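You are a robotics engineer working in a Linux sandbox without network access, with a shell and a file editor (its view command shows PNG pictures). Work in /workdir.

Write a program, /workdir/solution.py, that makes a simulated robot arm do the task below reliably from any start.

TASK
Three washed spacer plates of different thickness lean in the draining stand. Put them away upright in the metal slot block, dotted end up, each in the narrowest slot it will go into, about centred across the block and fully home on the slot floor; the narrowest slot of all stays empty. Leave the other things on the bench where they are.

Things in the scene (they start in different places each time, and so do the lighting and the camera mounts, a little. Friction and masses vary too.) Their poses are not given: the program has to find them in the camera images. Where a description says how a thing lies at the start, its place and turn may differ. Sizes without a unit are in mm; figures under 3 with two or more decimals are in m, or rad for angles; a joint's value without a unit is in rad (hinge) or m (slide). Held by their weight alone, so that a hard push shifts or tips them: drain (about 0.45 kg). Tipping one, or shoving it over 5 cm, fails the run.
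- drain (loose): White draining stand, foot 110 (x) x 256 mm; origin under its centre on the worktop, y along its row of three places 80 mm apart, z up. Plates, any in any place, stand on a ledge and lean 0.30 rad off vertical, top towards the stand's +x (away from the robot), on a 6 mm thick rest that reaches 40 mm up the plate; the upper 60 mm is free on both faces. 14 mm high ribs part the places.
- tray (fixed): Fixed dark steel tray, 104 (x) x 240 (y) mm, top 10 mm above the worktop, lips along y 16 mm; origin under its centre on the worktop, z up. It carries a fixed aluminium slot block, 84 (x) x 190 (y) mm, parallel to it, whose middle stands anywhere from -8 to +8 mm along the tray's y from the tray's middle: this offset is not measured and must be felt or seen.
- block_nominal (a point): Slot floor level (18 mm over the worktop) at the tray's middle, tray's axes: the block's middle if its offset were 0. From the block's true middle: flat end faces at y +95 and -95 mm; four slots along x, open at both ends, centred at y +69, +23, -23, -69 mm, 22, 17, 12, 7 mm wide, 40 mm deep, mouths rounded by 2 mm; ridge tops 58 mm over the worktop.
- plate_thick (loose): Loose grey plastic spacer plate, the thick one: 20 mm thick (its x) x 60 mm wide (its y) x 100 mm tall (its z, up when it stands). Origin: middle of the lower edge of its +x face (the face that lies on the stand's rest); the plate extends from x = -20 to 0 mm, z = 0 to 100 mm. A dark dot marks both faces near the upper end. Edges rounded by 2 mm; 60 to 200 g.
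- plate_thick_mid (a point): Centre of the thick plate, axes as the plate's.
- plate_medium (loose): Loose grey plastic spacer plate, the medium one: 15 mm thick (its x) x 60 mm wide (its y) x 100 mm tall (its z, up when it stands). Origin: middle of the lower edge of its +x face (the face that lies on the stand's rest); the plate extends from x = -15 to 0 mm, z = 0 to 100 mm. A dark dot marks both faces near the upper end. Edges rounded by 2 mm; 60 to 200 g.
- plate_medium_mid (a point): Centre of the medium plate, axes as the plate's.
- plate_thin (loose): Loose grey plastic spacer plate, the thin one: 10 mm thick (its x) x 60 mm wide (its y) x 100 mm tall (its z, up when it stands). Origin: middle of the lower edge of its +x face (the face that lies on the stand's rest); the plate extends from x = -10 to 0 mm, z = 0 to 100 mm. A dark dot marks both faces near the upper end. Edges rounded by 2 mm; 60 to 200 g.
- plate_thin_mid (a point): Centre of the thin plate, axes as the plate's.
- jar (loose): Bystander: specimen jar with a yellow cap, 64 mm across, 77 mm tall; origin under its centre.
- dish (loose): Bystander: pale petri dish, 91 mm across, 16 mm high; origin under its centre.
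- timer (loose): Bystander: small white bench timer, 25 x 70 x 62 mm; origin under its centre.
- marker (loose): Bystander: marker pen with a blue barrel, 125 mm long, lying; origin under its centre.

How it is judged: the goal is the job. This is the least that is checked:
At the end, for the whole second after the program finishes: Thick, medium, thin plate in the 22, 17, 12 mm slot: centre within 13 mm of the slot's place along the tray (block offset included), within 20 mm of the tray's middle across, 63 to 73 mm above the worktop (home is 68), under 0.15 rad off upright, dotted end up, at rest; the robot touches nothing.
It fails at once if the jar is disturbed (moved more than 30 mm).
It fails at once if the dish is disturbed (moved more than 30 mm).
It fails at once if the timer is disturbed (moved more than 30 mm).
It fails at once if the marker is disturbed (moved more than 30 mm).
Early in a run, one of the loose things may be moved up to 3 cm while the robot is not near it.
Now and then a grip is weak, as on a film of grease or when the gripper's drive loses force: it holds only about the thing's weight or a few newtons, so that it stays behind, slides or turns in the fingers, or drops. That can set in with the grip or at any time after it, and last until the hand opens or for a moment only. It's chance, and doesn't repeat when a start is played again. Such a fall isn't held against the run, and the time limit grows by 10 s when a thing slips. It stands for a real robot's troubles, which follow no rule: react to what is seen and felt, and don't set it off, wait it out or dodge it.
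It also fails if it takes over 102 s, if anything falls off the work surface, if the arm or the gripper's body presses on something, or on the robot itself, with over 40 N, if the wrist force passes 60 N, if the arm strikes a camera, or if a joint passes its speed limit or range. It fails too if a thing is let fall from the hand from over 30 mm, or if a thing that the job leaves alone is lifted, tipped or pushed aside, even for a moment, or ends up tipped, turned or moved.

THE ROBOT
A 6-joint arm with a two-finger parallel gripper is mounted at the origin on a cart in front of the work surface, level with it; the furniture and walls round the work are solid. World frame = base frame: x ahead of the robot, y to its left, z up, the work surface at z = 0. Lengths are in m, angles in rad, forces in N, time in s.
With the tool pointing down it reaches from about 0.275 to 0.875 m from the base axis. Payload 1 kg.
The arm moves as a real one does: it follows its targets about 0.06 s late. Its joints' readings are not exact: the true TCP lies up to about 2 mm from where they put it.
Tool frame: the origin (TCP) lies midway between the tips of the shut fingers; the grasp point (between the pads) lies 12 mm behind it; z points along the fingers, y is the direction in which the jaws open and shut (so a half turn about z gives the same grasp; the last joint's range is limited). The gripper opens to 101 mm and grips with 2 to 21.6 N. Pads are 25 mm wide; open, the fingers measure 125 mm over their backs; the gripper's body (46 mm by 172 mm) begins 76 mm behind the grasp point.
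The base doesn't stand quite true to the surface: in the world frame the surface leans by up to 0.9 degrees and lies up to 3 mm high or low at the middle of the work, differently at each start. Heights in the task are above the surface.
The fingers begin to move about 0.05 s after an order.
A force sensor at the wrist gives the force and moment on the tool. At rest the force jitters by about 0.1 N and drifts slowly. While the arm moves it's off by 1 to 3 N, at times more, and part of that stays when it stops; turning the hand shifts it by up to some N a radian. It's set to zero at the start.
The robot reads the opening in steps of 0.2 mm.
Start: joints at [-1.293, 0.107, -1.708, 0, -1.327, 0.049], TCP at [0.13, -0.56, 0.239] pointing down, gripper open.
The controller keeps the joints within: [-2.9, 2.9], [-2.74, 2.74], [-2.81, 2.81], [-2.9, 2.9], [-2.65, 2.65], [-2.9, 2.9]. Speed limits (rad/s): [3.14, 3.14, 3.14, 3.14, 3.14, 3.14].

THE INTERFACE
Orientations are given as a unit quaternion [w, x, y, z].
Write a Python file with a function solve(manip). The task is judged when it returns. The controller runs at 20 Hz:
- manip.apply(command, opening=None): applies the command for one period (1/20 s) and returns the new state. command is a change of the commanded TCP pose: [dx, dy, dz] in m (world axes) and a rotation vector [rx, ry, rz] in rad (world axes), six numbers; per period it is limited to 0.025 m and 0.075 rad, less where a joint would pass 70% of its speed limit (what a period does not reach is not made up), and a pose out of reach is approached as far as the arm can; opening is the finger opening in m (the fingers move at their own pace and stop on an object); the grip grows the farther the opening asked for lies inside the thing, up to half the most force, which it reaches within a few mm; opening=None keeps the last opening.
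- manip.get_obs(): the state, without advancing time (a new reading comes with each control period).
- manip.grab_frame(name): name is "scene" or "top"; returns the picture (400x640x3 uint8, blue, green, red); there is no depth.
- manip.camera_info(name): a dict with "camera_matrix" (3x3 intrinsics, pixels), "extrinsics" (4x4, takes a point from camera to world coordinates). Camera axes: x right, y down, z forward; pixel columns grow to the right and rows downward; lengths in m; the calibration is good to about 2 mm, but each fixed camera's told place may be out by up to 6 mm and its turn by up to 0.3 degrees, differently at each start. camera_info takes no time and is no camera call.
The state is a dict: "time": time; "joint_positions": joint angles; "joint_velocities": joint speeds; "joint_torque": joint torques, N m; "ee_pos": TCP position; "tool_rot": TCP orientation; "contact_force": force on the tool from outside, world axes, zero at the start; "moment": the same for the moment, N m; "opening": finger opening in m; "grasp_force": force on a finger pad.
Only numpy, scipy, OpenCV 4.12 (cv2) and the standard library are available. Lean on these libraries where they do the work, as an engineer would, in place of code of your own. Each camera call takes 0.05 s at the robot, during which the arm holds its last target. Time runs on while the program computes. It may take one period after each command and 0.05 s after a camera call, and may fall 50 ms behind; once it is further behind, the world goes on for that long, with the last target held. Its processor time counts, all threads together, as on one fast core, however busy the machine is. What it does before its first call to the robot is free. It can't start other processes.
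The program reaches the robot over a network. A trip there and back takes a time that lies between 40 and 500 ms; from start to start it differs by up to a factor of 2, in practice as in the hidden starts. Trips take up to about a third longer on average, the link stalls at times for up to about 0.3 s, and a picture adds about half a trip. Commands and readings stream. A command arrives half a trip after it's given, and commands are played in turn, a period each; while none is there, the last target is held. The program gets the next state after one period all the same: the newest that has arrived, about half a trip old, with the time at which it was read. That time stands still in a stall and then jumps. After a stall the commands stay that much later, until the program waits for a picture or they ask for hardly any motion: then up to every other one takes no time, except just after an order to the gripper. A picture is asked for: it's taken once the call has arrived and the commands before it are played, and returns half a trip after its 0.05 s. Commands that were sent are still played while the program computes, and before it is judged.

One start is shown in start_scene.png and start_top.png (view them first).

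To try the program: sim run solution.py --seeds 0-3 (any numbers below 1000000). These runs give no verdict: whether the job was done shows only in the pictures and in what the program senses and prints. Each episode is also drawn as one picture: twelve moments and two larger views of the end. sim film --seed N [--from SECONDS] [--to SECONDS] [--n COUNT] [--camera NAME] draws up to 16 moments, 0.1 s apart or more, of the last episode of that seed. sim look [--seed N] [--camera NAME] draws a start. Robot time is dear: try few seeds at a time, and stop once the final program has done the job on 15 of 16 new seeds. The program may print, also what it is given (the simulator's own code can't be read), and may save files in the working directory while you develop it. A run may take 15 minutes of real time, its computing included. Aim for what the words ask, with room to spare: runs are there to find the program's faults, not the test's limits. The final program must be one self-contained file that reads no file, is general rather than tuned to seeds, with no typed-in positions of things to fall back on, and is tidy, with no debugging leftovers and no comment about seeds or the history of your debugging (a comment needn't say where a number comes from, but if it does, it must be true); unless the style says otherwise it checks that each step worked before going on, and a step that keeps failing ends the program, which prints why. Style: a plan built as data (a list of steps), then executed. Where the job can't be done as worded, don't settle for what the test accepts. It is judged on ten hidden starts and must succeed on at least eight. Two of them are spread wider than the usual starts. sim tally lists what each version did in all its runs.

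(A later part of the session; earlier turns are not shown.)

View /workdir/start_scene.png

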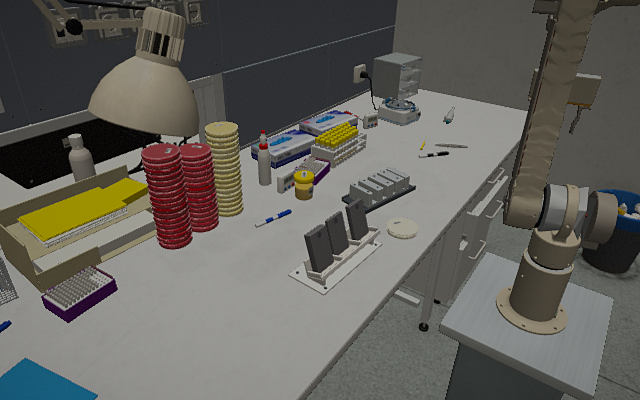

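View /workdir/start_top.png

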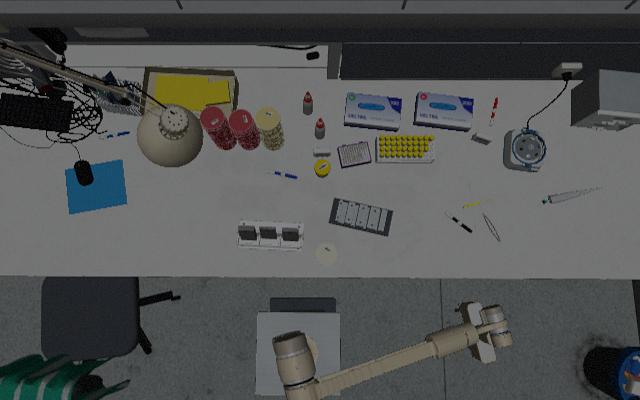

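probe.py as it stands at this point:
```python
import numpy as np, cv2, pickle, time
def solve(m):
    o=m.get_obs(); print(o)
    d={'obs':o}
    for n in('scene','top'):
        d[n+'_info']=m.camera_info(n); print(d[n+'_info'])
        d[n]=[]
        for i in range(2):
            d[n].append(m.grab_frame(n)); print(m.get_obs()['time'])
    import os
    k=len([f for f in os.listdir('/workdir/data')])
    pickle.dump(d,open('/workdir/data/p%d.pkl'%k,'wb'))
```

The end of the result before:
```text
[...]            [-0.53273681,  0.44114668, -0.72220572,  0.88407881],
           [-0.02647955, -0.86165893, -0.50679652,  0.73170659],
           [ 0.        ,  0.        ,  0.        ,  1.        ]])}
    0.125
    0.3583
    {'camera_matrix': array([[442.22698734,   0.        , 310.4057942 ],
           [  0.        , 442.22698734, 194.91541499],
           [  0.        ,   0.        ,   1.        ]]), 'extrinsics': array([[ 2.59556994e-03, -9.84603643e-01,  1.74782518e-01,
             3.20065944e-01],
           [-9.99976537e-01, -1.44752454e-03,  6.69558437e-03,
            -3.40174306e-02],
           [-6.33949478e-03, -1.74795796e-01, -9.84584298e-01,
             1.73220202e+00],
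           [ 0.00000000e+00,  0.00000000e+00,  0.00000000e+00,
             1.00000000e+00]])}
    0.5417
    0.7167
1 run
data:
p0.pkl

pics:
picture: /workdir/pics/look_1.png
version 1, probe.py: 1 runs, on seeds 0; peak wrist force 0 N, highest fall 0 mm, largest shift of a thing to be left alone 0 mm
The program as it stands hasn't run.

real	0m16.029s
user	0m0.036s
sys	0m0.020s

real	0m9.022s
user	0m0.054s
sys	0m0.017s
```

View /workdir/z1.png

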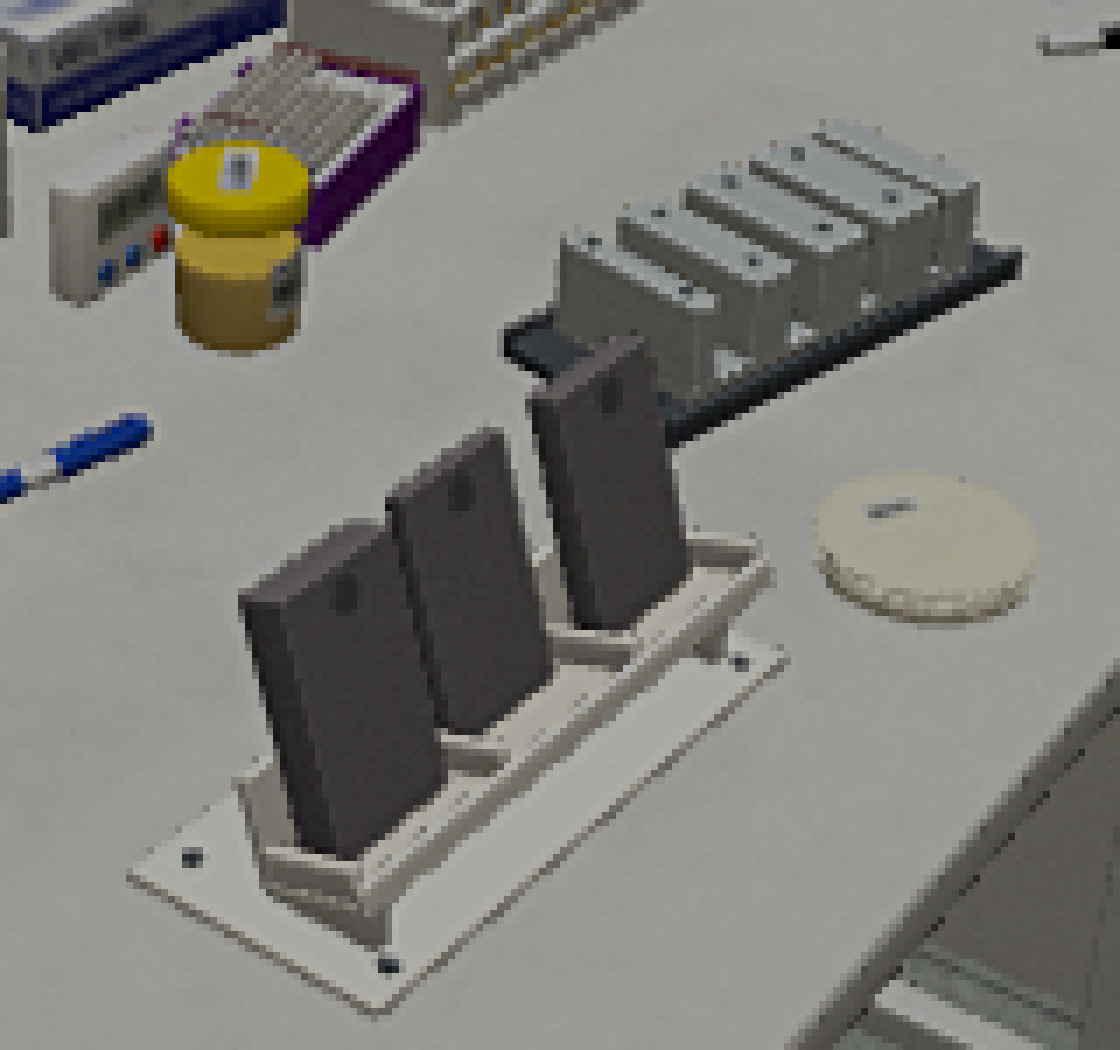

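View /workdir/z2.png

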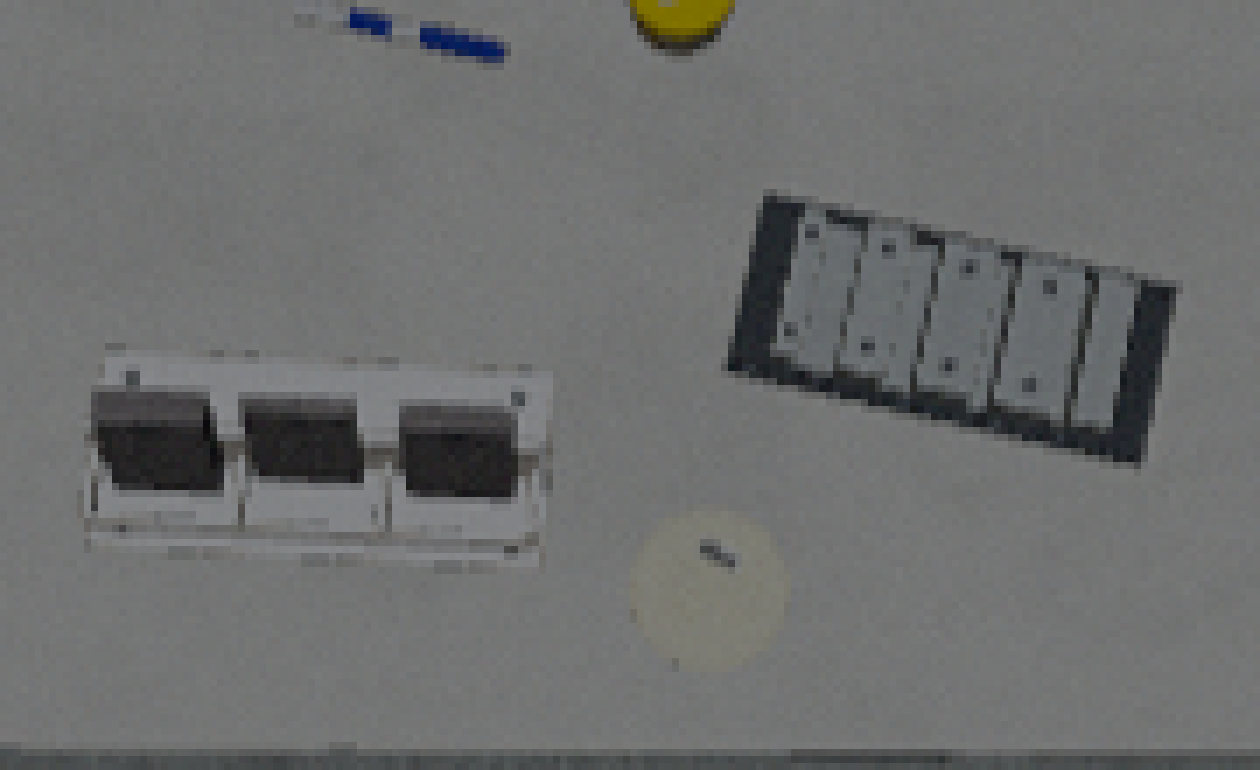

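```bash
cd /workdir; cat > probe.py <<'E'
import numpy as np, cv2, pickle, time
def solve(m):
    d={'obs':m.get_obs()}
    for n in('scene','top'):
        d[n+'_info']=m.camera_info(n)
        d[n]=[m.grab_frame(n) for i in range(2)]
    print(m.get_obs()['time'])
    pickle.dump(d,open('/workdir/data/q%d.pkl'%int(abs(d['top_info']['extrinsics'][0,3])*1e6),'wb'))
E
time sim run probe.py --seeds 1-11 | grep -v peaks; ls -tr data pics
```

View /workdir/pics/look_1.png

```text
seed 1: ran (2.45 s)
  printed:
    1.0667
seed 2: ran (2.44 s)
  printed:
    1.075
seed 3: ran (2.07 s)
  printed:
    0.7333
seed 4: ran (2.13 s)
  printed:
    0.7667
seed 5: ran (2.33 s)
  printed:
    0.9667
seed 6: ran (2.63 s)
  printed:
    1.25
seed 7: ran (2.02 s)
  printed:
    0.675
seed 8: ran (2.02 s)
  printed:
    0.6833
seed 9: ran (2.21 s)
  printed:
    0.825
seed 10: ran (2.18 s)
  printed:
    0.8333
seed 11: ran (1.98 s)
  printed:
    0.6417
11 run
pics:
look_1.png

data:
p0.pkl
q340836.pkl
q301035.pkl
q336461.pkl
q294920.pkl
q295154.pkl
q321290.pkl
q308024.pkl
q304016.pkl
q309163.pkl
q326532.pkl
q286877.pkl

real	0m37.317s
user	0m0.056s
sys	0m0.026s
```

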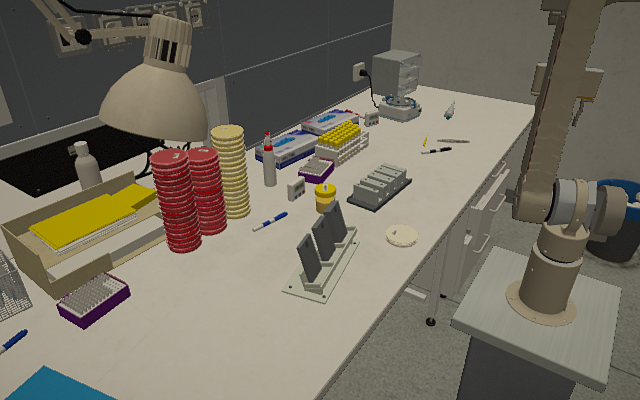

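```bash
cd /workdir/data; i=0; for f in $(ls -tr); do mv $f s$i.pkl; i=$((i+1)); done; cd ..; python3 -c "
import cv2,pickle,numpy as np
A=[];B=[]
for i in range(12):
    d=pickle.load(open('data/s%d.pkl'%i,'rb'))
    A.append(cv2.resize(d['scene'][0][140:320,250:450],None,fx=2.5,fy=2.5,interpolation=cv2.INTER_CUBIC));B.append(cv2.resize(d['top'][0][140:290,210:420],None,fx=2.4,fy=2.4,interpolation=cv2.INTER_CUBIC))
    print(i,d['scene_info']['extrinsics'][:3,3].round(3),d['top_info']['extrinsics'][:3,3].round(3),d['top_info']['camera_matrix'][0,0], np.std(d['top'][0].astype(float)-d['top'][1])/1.41,d['obs']['ee_pos'])
for n,X in(('z1',A),('z2',B)): cv2.imwrite(n+'.png',np.vstack([np.hstack(X[i:i+4]) for i in(0,4,8)]))"
```

View /workdir/z1.png

View /workdir/z2.png

```text
0 [-0.032  0.884  0.732] [ 0.32  -0.034  1.732] 442.2269873447526 1.998767022914477 [ 0.12931932 -0.55352396  0.2254546 ]
1 [-0.007  0.909  0.731] [ 0.341 -0.029  1.728] 442.2269873447526 2.1172093320729104 [ 0.12931718 -0.55393166  0.23100831]
2 [-0.039  0.882  0.737] [ 0.301 -0.056  1.752] 442.2269873447526 2.11547928269355 [ 0.12942572 -0.55369797  0.23099154]
3 [-0.015  0.915  0.751] [ 0.336 -0.026  1.727] 442.2269873447526 2.1327297027867664 [ 0.13099937 -0.55980523  0.23828959]
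4 [-0.038  0.898  0.726] [ 0.295 -0.046  1.742] 442.2269873447526 2.057496698621587 [ 0.13110589 -0.55943798  0.2330544 ]
5 [-0.027  0.909  0.735] [ 0.295 -0.054  1.752] 442.2269873447526 2.1798937879144864 [ 0.12938948 -0.55369434  0.23099045]
6 [-0.006  0.917  0.759] [ 0.321 -0.054  1.756] 442.2269873447526 2.108808786680751 [ 0.13097224 -0.55978109  0.23830132]
7 [-0.05   0.888  0.728] [ 0.308 -0.041  1.72 ] 442.2269873447526 2.174392213010646 [ 0.131134   -0.5597391   0.23828028]
8 [-0.043  0.908  0.744] [ 0.304 -0.023  1.745] 442.2269873447526 2.164183093334495 [ 0.12932843 -0.55376349  0.23100211]
9 [-0.028  0.926  0.722] [ 0.309 -0.027  1.753] 442.2269873447526 2.139692052529102 [ 0.13100881 -0.55981227  0.23831999]
10 [-0.038  0.907  0.734] [ 0.327 -0.046  1.76 ] 442.2269873447526 1.8852802133065898 [ 0.13101445 -0.5597757   0.23827249]
11 [-0.049  0.918  0.731] [ 0.287 -0.025  1.718] 442.2269873447526 2.0948365227614736 [ 0.12945741 -0.55394584  0.23102097]
```

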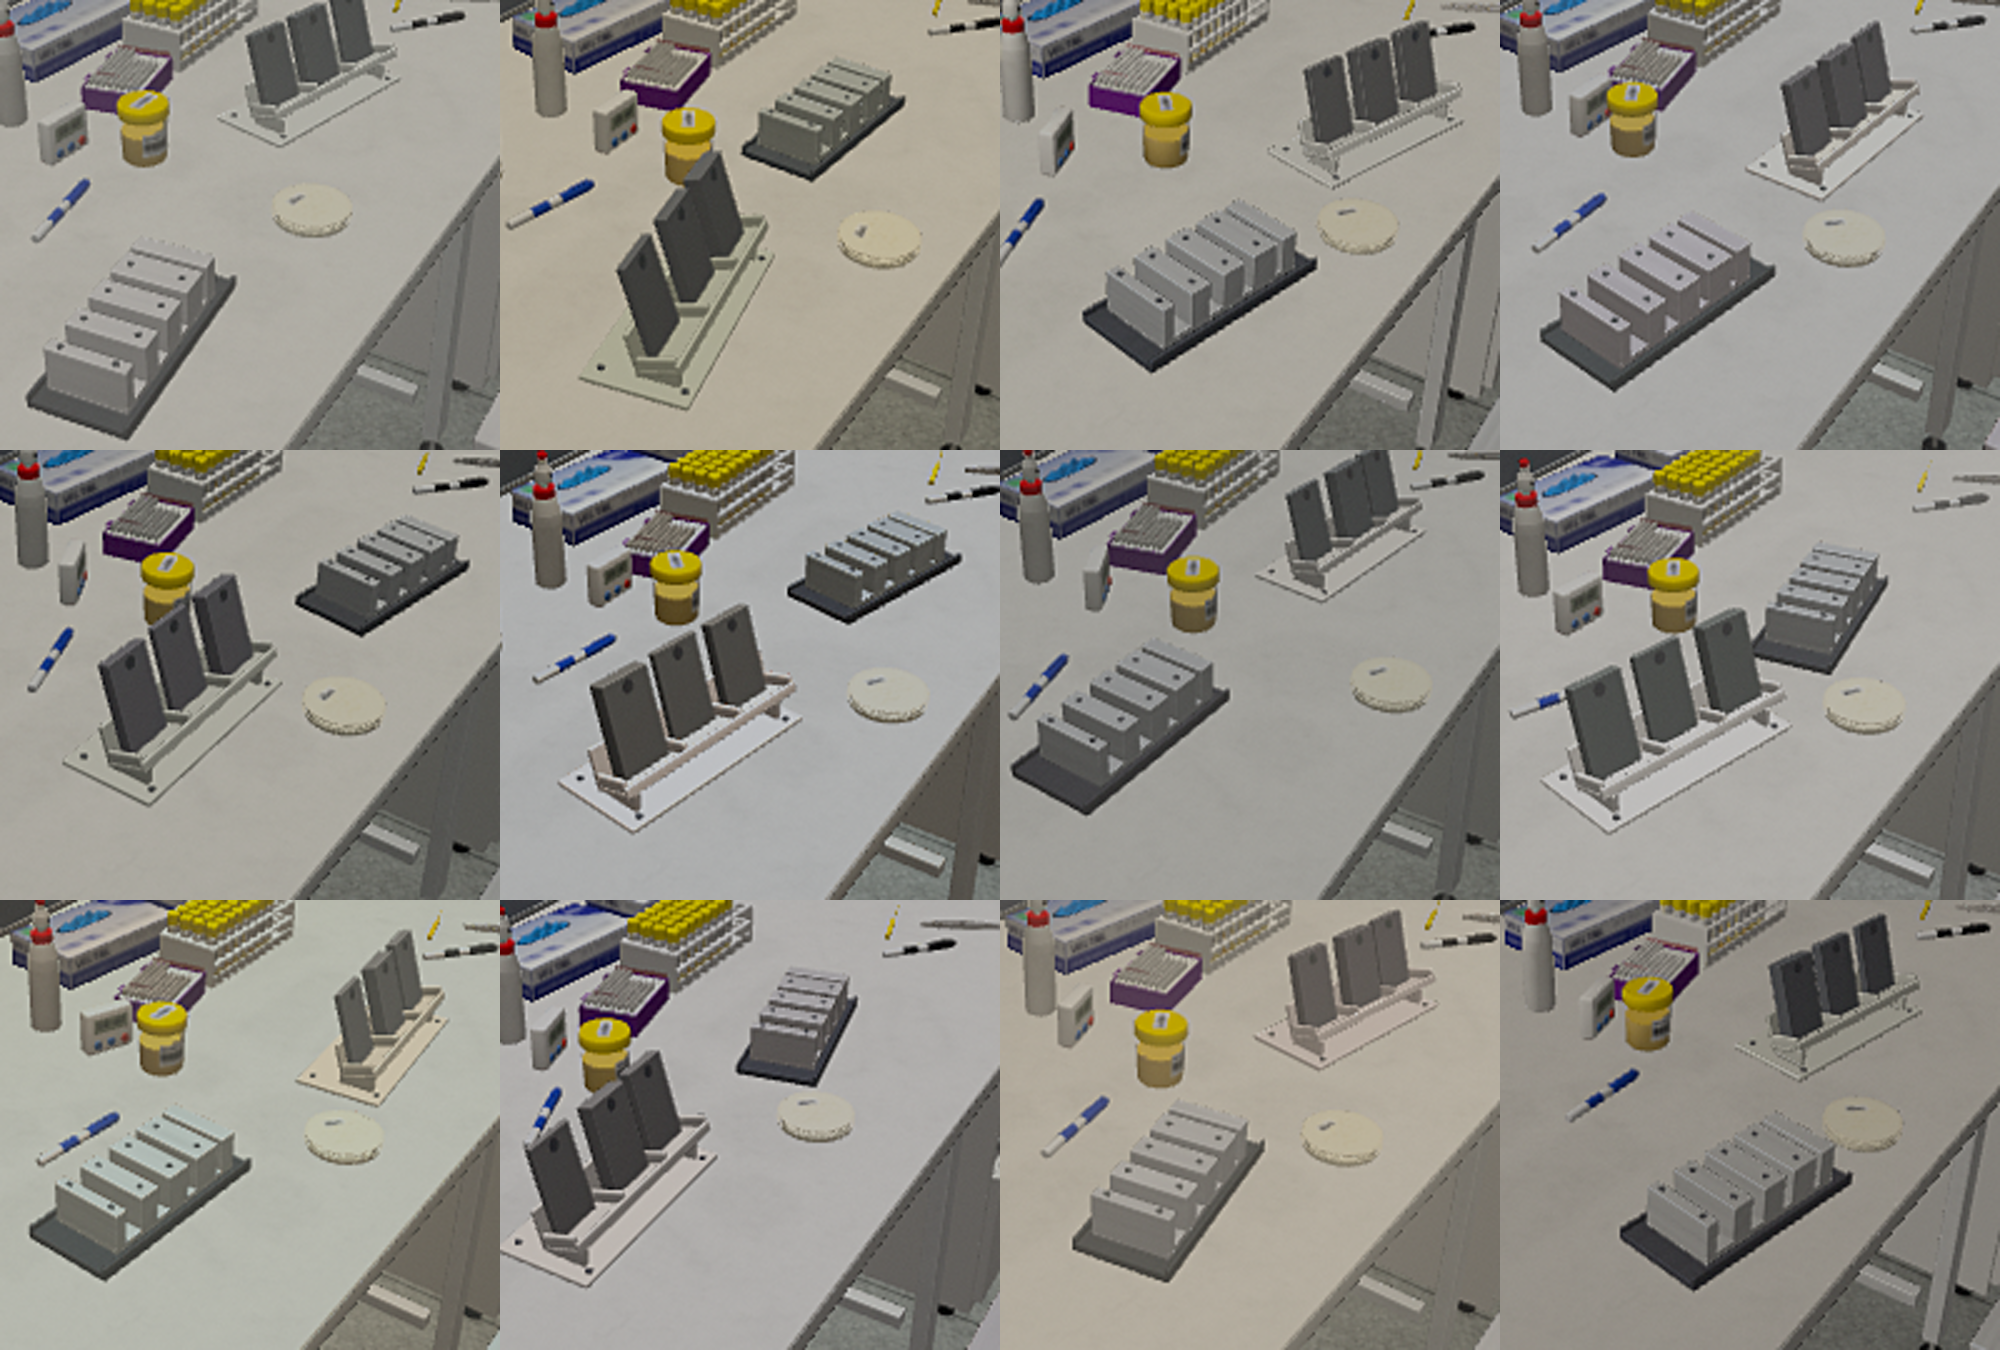

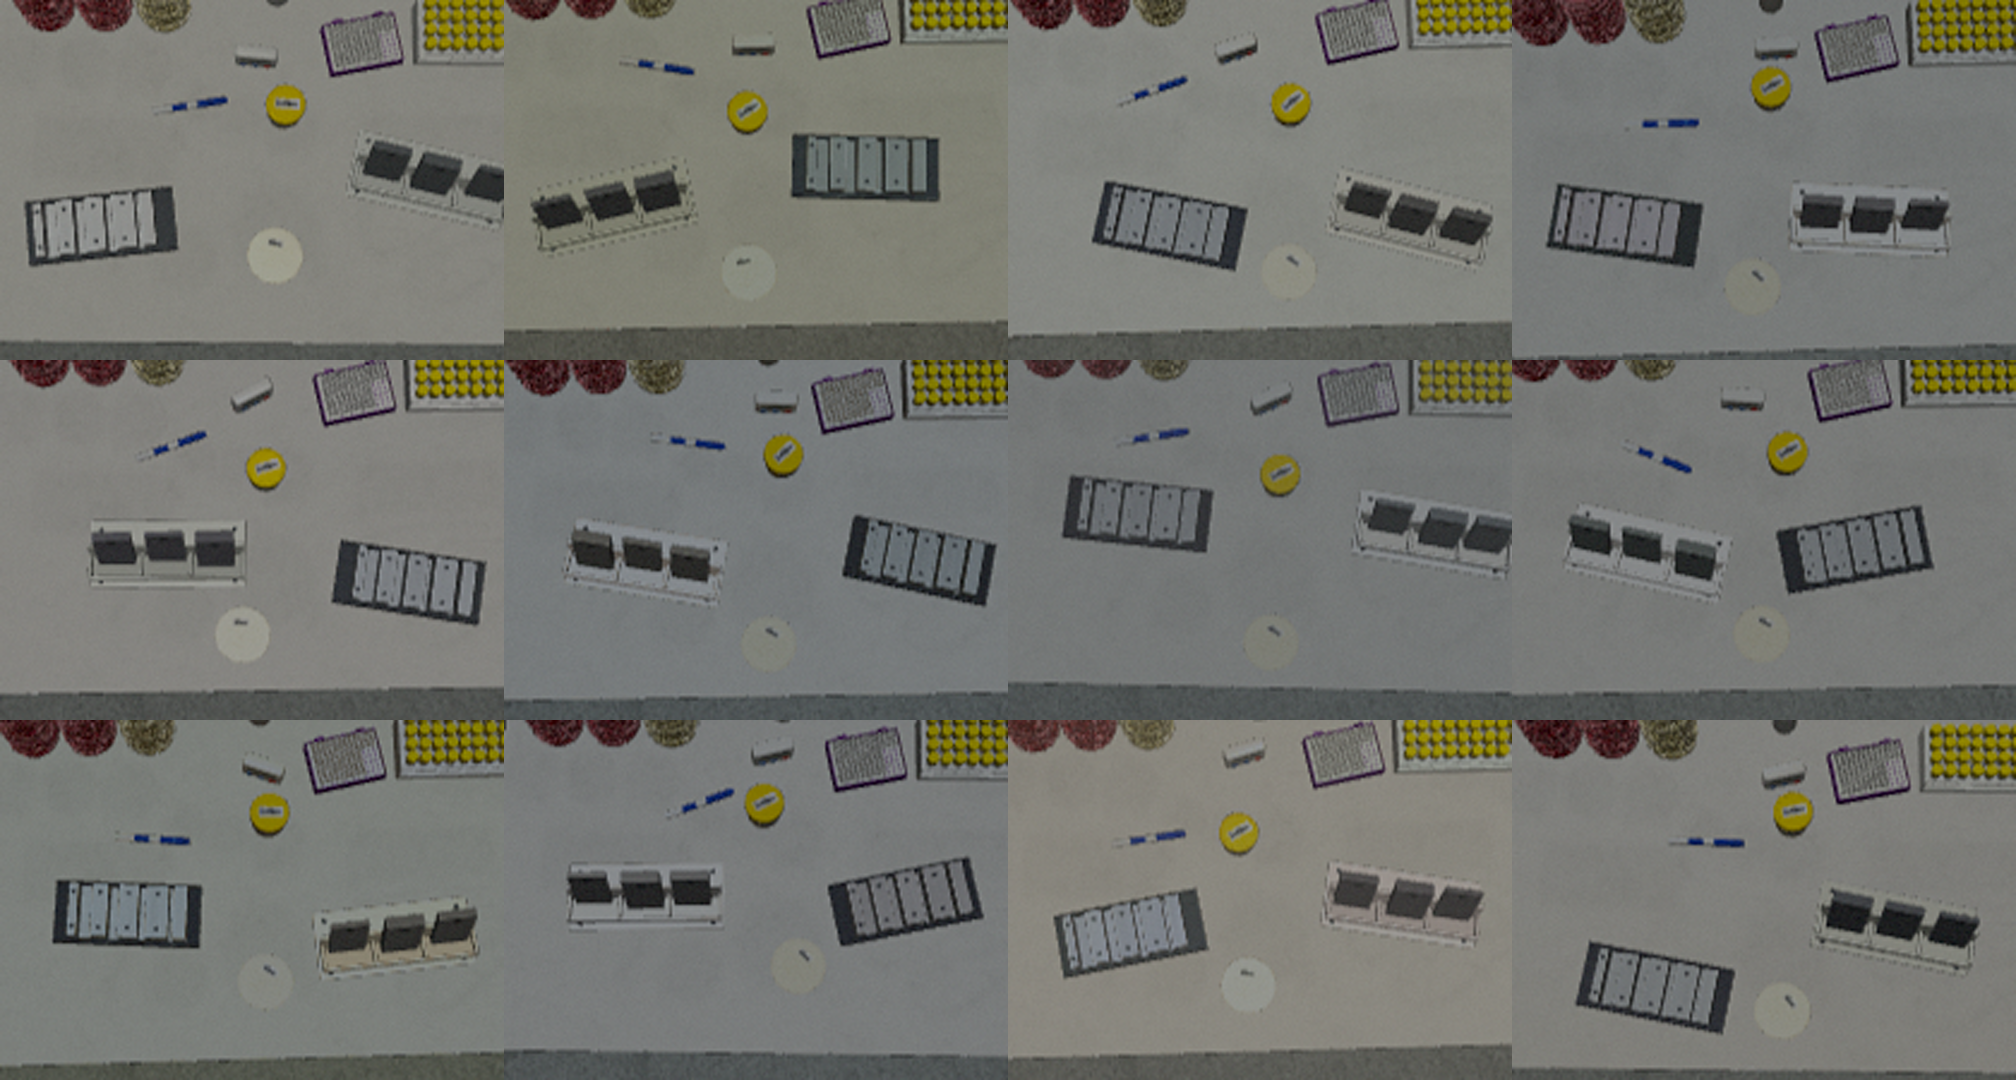

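```bash
cd /workdir; cat > vis.py <<'E'
import itertools
import cv2
import numpy as np
from scipy.ndimage import map_coordinates
from scipy.optimize import least_squares
from scipy.spatial.transform import Rotation

PLATE_W, PLATE_H, ROUNDING = 0.060, 0.100, 0.002
THICKNESSES = (0.020, 0.015, 0.010)
LEAN, PLACE_PITCH = 0.30, 0.080
LEDGE_Z = 0.035
SLOTS = ((0.069, 0.022), (0.023, 0.017), (-0.023, 0.012), (-0.069, 0.007))
BLOCK_W, BLOCK_L, FLOOR_Z, RIDGE_Z = 0.084, 0.190, 0.018, 0.058
TRAY_W, TRAY_L, TRAY_Z, LIP_Z, LIP_W = 0.104, 0.240, 0.010, 0.016, 0.004
WORK_MIDDLE = np.array([0.5, 0.0, 0.0])
DARK, WALL, TOP, OTHER = range(4)

def pose(xyz=(0, 0, 0), rotvec=(0, 0, 0)):
    T = np.eye(4)
    T[:3, :3] = cv2.Rodrigues(np.array(rotvec, float))[0]
    T[:3, 3] = xyz
    return T

def carry(T, p):
    return np.asarray(p) @ T[:3, :3].T + T[:3, 3]

def project(K, T, p):
    q = (p - T[:3, 3]) @ T[:3, :3]
    return q[:, :2] / q[:, 2:] * K[0, 0] + K[:2, 2], q[:, 2]

def tray_boxes():
    w, l = TRAY_W / 2, TRAY_L / 2
    return [((-w, -l, 0), (w, l, TRAY_Z)), ((-w, -l, 0), (LIP_W - w, l, LIP_Z)), ((w - LIP_W, -l, 0), (w, l, LIP_Z))]

def block_boxes():
    w, l = BLOCK_W / 2, BLOCK_L / 2
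    ys = [l] + [y + s * g / 2 for y, g in SLOTS for s in (1, -1)] + [-l]
    return [((-w, -l, TRAY_Z), (w, l, FLOOR_Z))] + [((-w, b, TRAY_Z), (w, a, RIDGE_Z)) for a, b in zip(ys[::2], ys[1::2])]

def plate_boxes(t):
    return [((-t / 2, -PLATE_W / 2, -PLATE_H / 2), (t / 2, PLATE_W / 2, PLATE_H / 2))]

class Body:
    def __init__(self, boxes, dark, rounding=0.0):
        self.boxes, self.dark, self.rounding = np.array(boxes, float), dark, rounding

def shade_at(K, T, pixels, bodies, poses):
    rays = np.c_[(pixels - K[:2, 2]) / K[0, 0], np.ones(len(pixels))] @ T[:3, :3].T
    depth, shade = np.full(len(rays), np.inf), np.full(len(rays), OTHER)
    for name, body in bodies.items():
        P = poses[name]
        o, d = (T[:3, 3] - P[:3, 3]) @ P[:3, :3], rays @ P[:3, :3] + 1e-12
        for lo, hi in body.boxes:
            a, b = (lo - o) / d, (hi - o) / d
            near = np.minimum(a, b)
            enter = near.max(1)
            hit = (enter < np.maximum(a, b).min(1)) & (enter < depth)
            depth[hit] = enter[hit]
            shade[hit] = DARK if body.dark else np.where(near[hit].argmax(1) == 2, TOP, WALL)
    return shade, depth

def model_edges(K, T, bodies, poses, names):
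    out = {}
    for name in names:
        body, P = bodies[name], poses[name]
        eye = (T[:3, 3] - P[:3, 3]) @ P[:3, :3]
        step = 1.5 * np.linalg.norm(eye) / K[0, 0]
        pts, dirs, outs = [], [], []
        r = body.rounding
        for box in body.boxes:
            box = box + [[r], [-r]]
            facing = np.array([eye < box[0], eye > box[1]])
            for k, i, j in itertools.product(range(3), (0, 1), (0, 1)):
                a, b = (k + 1) % 3, (k + 2) % 3
                seen = int(facing[i, a]) + int(facing[j, b])
                s = np.arange(box[0, k] + step / 2, box[1, k] - step / 4, step)
                if seen == 0 or (r and seen == 2) or not len(s):
                    continue
                p = np.zeros((len(s), 3))
                p[:, k], p[:, a], p[:, b] = s, box[i, a], box[j, b]
                if r:
                    n = np.cross(p[0] - eye, np.eye(3)[k])
                    p += r * n / np.linalg.norm(n) * np.sign(n @ (p[0] - box.mean(0)))
                pts.append(p)
                dirs.append(np.tile(np.eye(3)[k], (len(s), 1)))
        pts, dirs = np.vstack(pts), np.vstack(dirs)
        uv, z = project(K, T, carry(P, pts))
        t = project(K, T, carry(P, pts + 1e-3 * dirs))[0] - uv
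        n = t[:, ::-1] * [1, -1] / np.linalg.norm(t, axis=1, keepdims=True)
        shade, depth = shade_at(K, T, np.vstack([uv - n, uv + n, uv - .1 * n, uv + .1 * n]), bodies, poses)
        (s0, s1, c0, c1), depth = shade.reshape(4, -1), depth.reshape(4, -1)
        low, high = np.minimum(s0, s1), np.maximum(s0, s1)
        keep = (low < high) & ((low == DARK) | (high == TOP)) & (depth[2:].min(0) > z - 0.008)
        if not r:
            keep &= (c0 == s0) & (c1 == s1)
        out[name] = pts[keep], uv[keep], (n * np.sign(s1 - s0)[:, None])[keep]
    return out

def find_edges(grey, uv, n, reach):
    s = np.arange(-reach - 0.75, reach + 0.76, 0.25)
    xy = uv[:, None] + s[:, None] * n[:, None]
    prof = map_coordinates(grey, [xy[..., 1], xy[..., 0]], order=1, mode="nearest")
    grad = prof[:, 4:] - prof[:, :-4]
    s = s[2:-2]
    level = prof[:, 4:] + prof[:, :-4] + 20
    k = (grad / level)[:, 1:-1].argmax(1) + 1
    win = np.abs(s - s[k][:, None]) <= 0.51
    win[:, [0, -1]] = False
    k = np.where(win, grad, -np.inf).argmax(1)
    i = np.arange(len(k))
    a, b, c = grad[i, k - 1], grad[i, k], grad[i, k + 1]
    ok = (b >= a) & (b >= c) & (b / level[i, k] > 0.035)
    off = s[k] + 0.125 * (a - c) / np.minimum(a - 2 * b + c, -1e-6)
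    return uv + off[:, None] * n, ok

def plan_view(grey, K, T, z, cell=0.004):
    xs, ys = np.arange(0.2, 0.9, cell), np.arange(-0.6, 0.6, cell)
    g = np.stack(np.meshgrid(xs, ys, [z], indexing="ij"), -1).reshape(-1, 3)
    uv = project(K, T, g)[0].reshape(len(xs), len(ys), 2).astype(np.float32)
    return cv2.remap(grey, uv, None, cv2.INTER_LINEAR, borderMode=cv2.BORDER_REPLICATE), xs, ys

def match(grey, K, T, z, pattern, yaws, half=0.15):
    view, xs, ys = plan_view(grey, K, T, z)
    view = np.log(view + 10)
    n = int(half / 0.004)
    gx, gy = np.meshgrid(*[np.arange(-n, n + 1) * 0.004] * 2, indexing="ij")
    best = (-1,)
    for yaw in yaws:
        c, s = np.cos(yaw), np.sin(yaw)
        tpl, mask = pattern(c * gx + s * gy, c * gy - s * gx)
        mask = mask.astype(np.float32)
        tpl = ((tpl - tpl[mask > 0].mean()) * mask).astype(np.float32)
        f = lambda im, k: cv2.filter2D(im, -1, k)
        var = f(view * view, mask) - f(view, mask) ** 2 / mask.sum()
        score = f(view, tpl) / np.sqrt((np.maximum(var, 0) + 0.01 * mask.sum()) * (tpl ** 2).sum())
        i, j = np.unravel_index(score.argmax(), score.shape)
        best = max(best, (score[i, j], xs[i], ys[j], yaw))
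    return best

def tray_pattern(x, y):
    x, y = np.abs(x), np.abs(y)
    dark = (x < TRAY_W / 2) & (y < TRAY_L / 2) & ~((x < BLOCK_W / 2) & (y < BLOCK_L / 2))
    return 1.0 - dark, (x < TRAY_W / 2 + .016) & (y < TRAY_L / 2 + .016)

def stand_pattern(x, y):
    dark = (np.abs(x) < 0.024) & (np.abs(np.abs(np.abs(y) - PLACE_PITCH / 2) - PLACE_PITCH / 2) < PLATE_W / 2)
    return 1.0 - dark, (np.abs(x) < 0.05) & (np.abs(y) < 0.135)

def seat(t):
    return pose((0, 0, LEDGE_Z), (0, LEAN, 0)) @ pose((-t / 2, 0, PLATE_H / 2))
E
cat > t1.py <<'E'
import pickle,time,sys
import vis
from vis import *
def run(i):
    d=pickle.load(open('data/s%d.pkl'%i,'rb'))
    cams=['scene','top']
    K={c:d[c+'_info']['camera_matrix'] for c in cams};T0={c:d[c+'_info']['extrinsics'] for c in cams}
    G={c:np.mean([f.mean(2) for f in d[c]],0).astype(np.float32) for c in cams}
    t0=time.process_time()
    yaws=np.arange(-.8,.81,.08)
    a=match(G['top'],K['top'],T0['top'],.03,tray_pattern,yaws);b=match(G['top'],K['top'],T0['top'],.085,stand_pattern,yaws)
    t1=time.process_time()
    x0=np.r_[np.zeros(15),a[1:],0,b[1]-.008,b[2:],np.zeros(3),0,0]
    sig=np.r_[([.003]*3+[.0025]*3)*2,.002,.008,.008,1,1,1,.006,1,1,1,[.004]*3,.02,.02]
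    def model(x,th):
        C={c:T0[c]@pose(x[6*k:6*k+3],x[6*k+3:6*k+6]) for k,c in enumerate(cams)}
        B=pose(WORK_MIDDLE+[0,0,x[12]],(x[13],x[14],0))@pose(-WORK_MIDDLE)
        P={'tray':B@pose((x[15],x[16],0),(0,0,x[17]))};P['block']=P['tray']@pose((0,x[18],0))
        S=B@pose((x[19],x[20],x[25]),(0,0,x[21]))
        for k in range(3):P[k]=S@pose((0,(k-1)*.08+x[22+k],0))@seat(th[k])@pose(rotvec=(0,x[26],0))
        return C,P
    def fit(x,th,reaches):
        bodies={'tray':Body(tray_boxes(),1),'block':Body(block_boxes(),0),**{k:Body(plate_boxes(th[k]),1,.002) for k in range(3)}}
        for reach in reaches:
            C,P=model(x,th);M=[]
            for c in cams:
                for name,(p,uv,n) in model_edges(K[c],C[c],bodies,P,bodies).items():
                    m,ok=find_edges(G[c],uv,n,reach);M.append((c,name,p[ok],m[ok],n[ok],len(p)))
            def res(x,raw=False):
                C,P=model(x,th)
                r=[((project(K[c],C[c],carry(P[b],p))[0]-m)*n).sum(1) for c,b,p,m,n,_ in M]
                if raw:return r
                r=np.concatenate(r); s=reach/5
                return np.r_[np.sign(r)*s*np.sqrt(np.log1p((r/s)**2))/.6,(x-x0)/sig]
            x=least_squares(res,x,x_scale=np.minimum(sig,.01),max_nfev=5).x
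        return x,M,res(x,True)
    x,M,r=fit(x0,[.015]*3,(5,3))
    t2=time.process_time()
    R=[]
    for th in itertools.permutations(THICKNESSES):
        xx,M,r=fit(x,th,(2,1.5))
        R.append((sum(np.exp(-(q/.4)**2).sum() for q,m in zip(r,M) if m[1] in(0,1,2))/sum(m[5] for m in M if m[1] in(0,1,2)),th,xx,M,r))
    R.sort(key=lambda q:-q[0]);s,th,x,M,r=R[0]
    np.set_printoptions(precision=1,suppress=True,linewidth=200)
    print(i,'%.2f %.2f'%(a[0],b[0]),'t %.2f %.2f'%(t1-t0,t2-t1),th,'%.2f %.2f'%(s,R[1][0]),(x*1e3)[12:])
    print('    ',(x*1e3)[:12],' '.join('%d/%d:%.2f/%.2f'%(len(q),m[5],np.median(q),np.median(abs(q))) for q,m in zip(r,M)))
    C,P=model(x,th);ims=[]
    for c in cams:
      for grp in (('tray','block'),(0,1,2)):
        ce=project(K[c],C[c],P[grp[1]][None,:3,3])[0][0].astype(int)-[55,45]
        im=cv2.resize(d[c][0][ce[1]:ce[1]+90,ce[0]:ce[0]+110],None,fx=4.5,fy=4.5,interpolation=cv2.INTER_CUBIC)
        for (cc,b,p,m,n,_),q in zip(M,r):
            if cc==c:
                for u,e in zip(project(K[c],C[c],carry(P[b],p))[0],q):cv2.circle(im,tuple(((u-ce+.5)*4.5).astype(int)),1,(0,255,0) if abs(e)<.5 else (0,0,255),-1)
        ims.append(im)
    return np.hstack(ims),x
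o=[run(i) for i in range(12)]
print(np.mean([q[1] for q in o],0)*1e3,np.std([q[1] for q in o],0)*1e3)
cv2.imwrite('z1.png',np.vstack([q[0] for q in o[:4]]))
E
OMP_NUM_THREADS=1 python3 t1.py
```

View /workdir/z1.png

```text
0 0.61 0.80 t 1.10 0.33 (0.01, 0.02, 0.015) 0.68 0.53 [  -1.4    3.8   -3.9  470.1  197.7  110.2    5.6  541.  -337.4 -230.1   -4.5    3.3    1.2   -6.8   -6.5]
     [-2.1 -1.6 -3.7  1.9 -1.9 -0.5  3.1  0.5 -0.  -1.   3.3  0.3] 181/184:0.10/0.13 388/393:0.01/0.19 53/58:0.09/0.20 39/48:-0.03/0.20 40/47:0.03/0.19 149/161:0.01/0.20 105/116:-0.12/0.27 50/52:0.06/0.18 55/56:-0.03/0.19 51/56:-0.03/0.17
1 0.66 0.82 t 1.18 0.31 (0.02, 0.015, 0.01) 0.70 0.51 [  -2.2    6.4   -0.4  537.  -241.   -44.8    4.3  473.9  169.2  210.6    2.4   -2.4   -0.    -5.5    6.5]
     [ 0.5 -0.6 -4.1  0.7  1.6  1.5  2.4 -2.5 -1.9  1.9  3.4 -1.8] 139/144:0.10/0.11 234/283:0.01/0.23 47/62:-0.05/0.14 55/63:0.03/0.12 83/88:-0.03/0.13 136/141:0.15/0.25 138/153:-0.25/0.43 39/41:0.08/0.22 55/58:0.06/0.15 53/56:-0.00/0.16
2 0.70 0.82 t 1.19 0.37 (0.015, 0.02, 0.01) 0.65 0.56 [  -3.3    4.2   -8.8  460.7   97.8 -224.5    1.9  454.2 -293.6 -278.    -0.7    2.9   -2.2   -6.1  -10.5]
     [-0.8 -5.2 -5.   4.2 -1.  -1.3  1.8 -0.3 -0.4  0.2  2.3  0.9] 159/176:0.05/0.13 325/362:-0.03/0.18 36/46:0.04/0.20 36/50:-0.01/0.17 54/66:-0.02/0.16 113/118:0.09/0.22 106/110:-0.03/0.24 51/54:0.05/0.15 54/56:0.00/0.16 49/52:0.03/0.18
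3 0.62 0.80 t 1.31 0.40 (0.01, 0.02, 0.015) 0.61 0.52 [  -1.1   -8.6    2.4  489.6  164.2 -164.9    7.   481.4 -229.2  -74.4   -0.9    1.3   -0.4   -5.5   -4.6]
     [-0.   1.3 -2.7 -1.8 -0.6  0.9  2.4 -2.1 -1.9  1.9  3.1 -0. ] 174/178:0.06/0.14 346/369:0.02/0.19 37/44:-0.00/0.22 27/32:-0.01/0.29 41/50:-0.01/0.15 73/79:0.04/0.21 170/185:-0.06/0.27 50/56:0.03/0.21 57/60:0.06/0.19 36/40:0.03/0.19
4 0.64 0.83 t 1.30 0.45 (0.02, 0.01, 0.015) 0.63 0.48 [  -2.8    1.4  -13.6  458.1 -309.4 -168.4   -1.8  504.5   85.8   -4.3    0.4   -1.     0.6   -5.6   -2.4]
     [ 1.4 -1.8 -2.3  1.   1.3 -0.2  0.1 -2.3 -3.3  1.5  0.5  0.1] 130/142:0.18/0.18 240/273:0.11/0.27 69/80:-0.01/0.13 56/78:-0.01/0.18 83/86:-0.00/0.19 154/162:0.08/0.21 167/178:-0.24/0.30 38/41:-0.01/0.05 42/54:-0.14/0.21 51/54:0.10/0.20
5 0.67 0.81 t 1.29 0.38 (0.015, 0.01, 0.02) 0.58 0.42 [  -2.     8.9   -4.1  506.  -331.9 -224.8    2.7  504.8  122.1 -178.8    2.2   -0.7   -1.5   -7.2   -3.9]
     [ 0.4 -0.3 -3.7  0.2  1.5  1.   2.3 -2.5 -2.   2.   3.4 -1.6] 156/173:0.25/0.25 189/202:0.08/0.22 63/78:0.02/0.20 68/78:0.04/0.19 81/88:-0.12/0.20 123/135:0.10/0.23 149/172:-0.19/0.30 45/54:-0.08/0.20 42/52:0.01/0.12 53/56:0.14/0.19
6 0.71 0.78 t 1.44 0.37 (0.015, 0.02, 0.01) 0.67 0.52 [  -1.1   -3.7    2.6  573.   140.5  -84.1   -6.7  544.4 -350.5 -145.7    2.4   -3.3    0.8   -7.    -4.8]
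     [ 2.   0.4 -2.3 -0.5 -0.2 -0.9  0.8 -3.1 -1.3  3.5  1.   2.2] 165/170:0.05/0.13 296/343:0.01/0.17 36/41:0.04/0.24 43/46:-0.04/0.23 54/62:0.03/0.18 123/136:0.03/0.19 125/144:-0.14/0.38 53/54:-0.05/0.16 53/54:-0.01/0.17 49/52:0.01/0.18
7 0.64 0.81 t 1.35 0.42 (0.02, 0.01, 0.015) 0.66 0.48 [  -2.5   11.5   -7.8  506.1 -226.3  160.1   -2.9  499.8  115.7 -236.9   -4.5    1.6    2.9   -4.1   -7.1]
     [-0.3 -0.9 -1.6  1.7 -1.7 -0.9  1.  -1.  -3.9 -0.5  1.6  1.6] 135/136:0.04/0.15 267/277:-0.03/0.25 68/78:-0.02/0.17 68/80:0.00/0.18 75/88:0.02/0.17 153/161:0.10/0.23 174/187:-0.12/0.26 41/41:0.16/0.17 54/56:0.07/0.16 52/58:0.08/0.18
8 0.75 0.78 t 1.39 0.41 (0.015, 0.02, 0.01) 0.59 0.49 [  -1.5   -9.3   -2.7  529.5  137.3  -66.9   -3.6  470.4 -301.6   86.4   -2.8   -0.9    3.6   -5.    -2.7]
     [ 0.6 -0.1 -3.2 -0.6 -1.3 -0.5  1.8 -2.4 -1.3  2.2  2.4  1.8] 172/173:0.09/0.11 320/344:0.01/0.17 39/44:-0.16/0.25 25/29:-0.10/0.15 36/48:0.03/0.20 115/120:0.00/0.20 140/147:-0.23/0.31 47/54:0.04/0.20 50/56:0.04/0.24 49/56:0.07/0.20
9 0.60 0.80 t 1.24 0.38 (0.015, 0.02, 0.01) 0.60 0.42 [  -2.4   -2.5   -0.2  537.3 -291.2  209.8   -0.1  536.1  139.7   20.1    0.3   -2.6    2.4   -6.7   -3.8]
     [-1.6 -3.1 -3.4  2.4  0.1  1.8  2.1  0.3 -1.1 -1.2  2.5 -2.2] 130/141:0.15/0.21 197/221:-0.01/0.21 41/54:0.05/0.19 44/61:-0.05/0.16 74/82:0.03/0.21 143/156:-0.00/0.21 166/184:-0.18/0.25 35/36:0.01/0.09 52/56:0.01/0.17 45/52:-0.01/0.18
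10 0.68 0.79 t 1.36 0.49 (0.01, 0.02, 0.015) 0.72 0.54 [  -1.     3.    -1.5  485.7  139.8  167.5    5.8  513.5 -308.  -180.6    0.2   -3.8    3.6   -5.1    0.1]
     [-0.  -0.1 -3.1  0.6 -1.3 -0.2  2.2 -1.6 -0.2  1.   2.9  1.2] 174/174:0.04/0.12 361/366:-0.01/0.19 34/41:-0.01/0.14 40/47:-0.07/0.18 62/66:-0.07/0.18 157/161:0.01/0.21 143/151:-0.25/0.35 51/52:0.06/0.13 54/56:0.01/0.17 53/54:0.02/0.22
11 0.71 0.84 t 1.25 0.45 (0.01, 0.015, 0.02) 0.61 0.48 [  -3.5  -11.4   -5.3  411.9  117.2 -185.1   -0.9  505.4 -267.2 -189.9   -2.7    1.4    1.3   -4.   -12.3]
     [ 1.  -3.  -5.9  1.7  0.2 -0.4  2.3 -3.1 -1.7  3.2  2.5  0.8] 166/175:0.10/0.14 312/364:0.01/0.18 48/62:0.06/0.20 39/45:-0.03/0.19 40/51:0.06/0.16 144/158:0.14/0.20 121/129:-0.03/0.22 47/56:0.11/0.19 56/58:0.14/0.17 35/41:0.12/0.20
[   0.1   -1.3   -3.4    1.    -0.3    0.     1.9   -1.7   -1.6    1.2    2.4    0.3   -2.1    0.3   -3.6  497.1  -33.8  -43.     0.9  502.4 -121.2 -100.1   -0.7   -0.4    1.    -5.7   -4.3] [  1.1   1.7   1.1   1.5   1.2   1.    0.8   1.2   1.1   1.5   0.9   1.4   0.8   7.1   4.6  42.  210.9 156.    4.1  27.6 212.1 143.1   2.4   2.3   1.8   1.    4.6]
```

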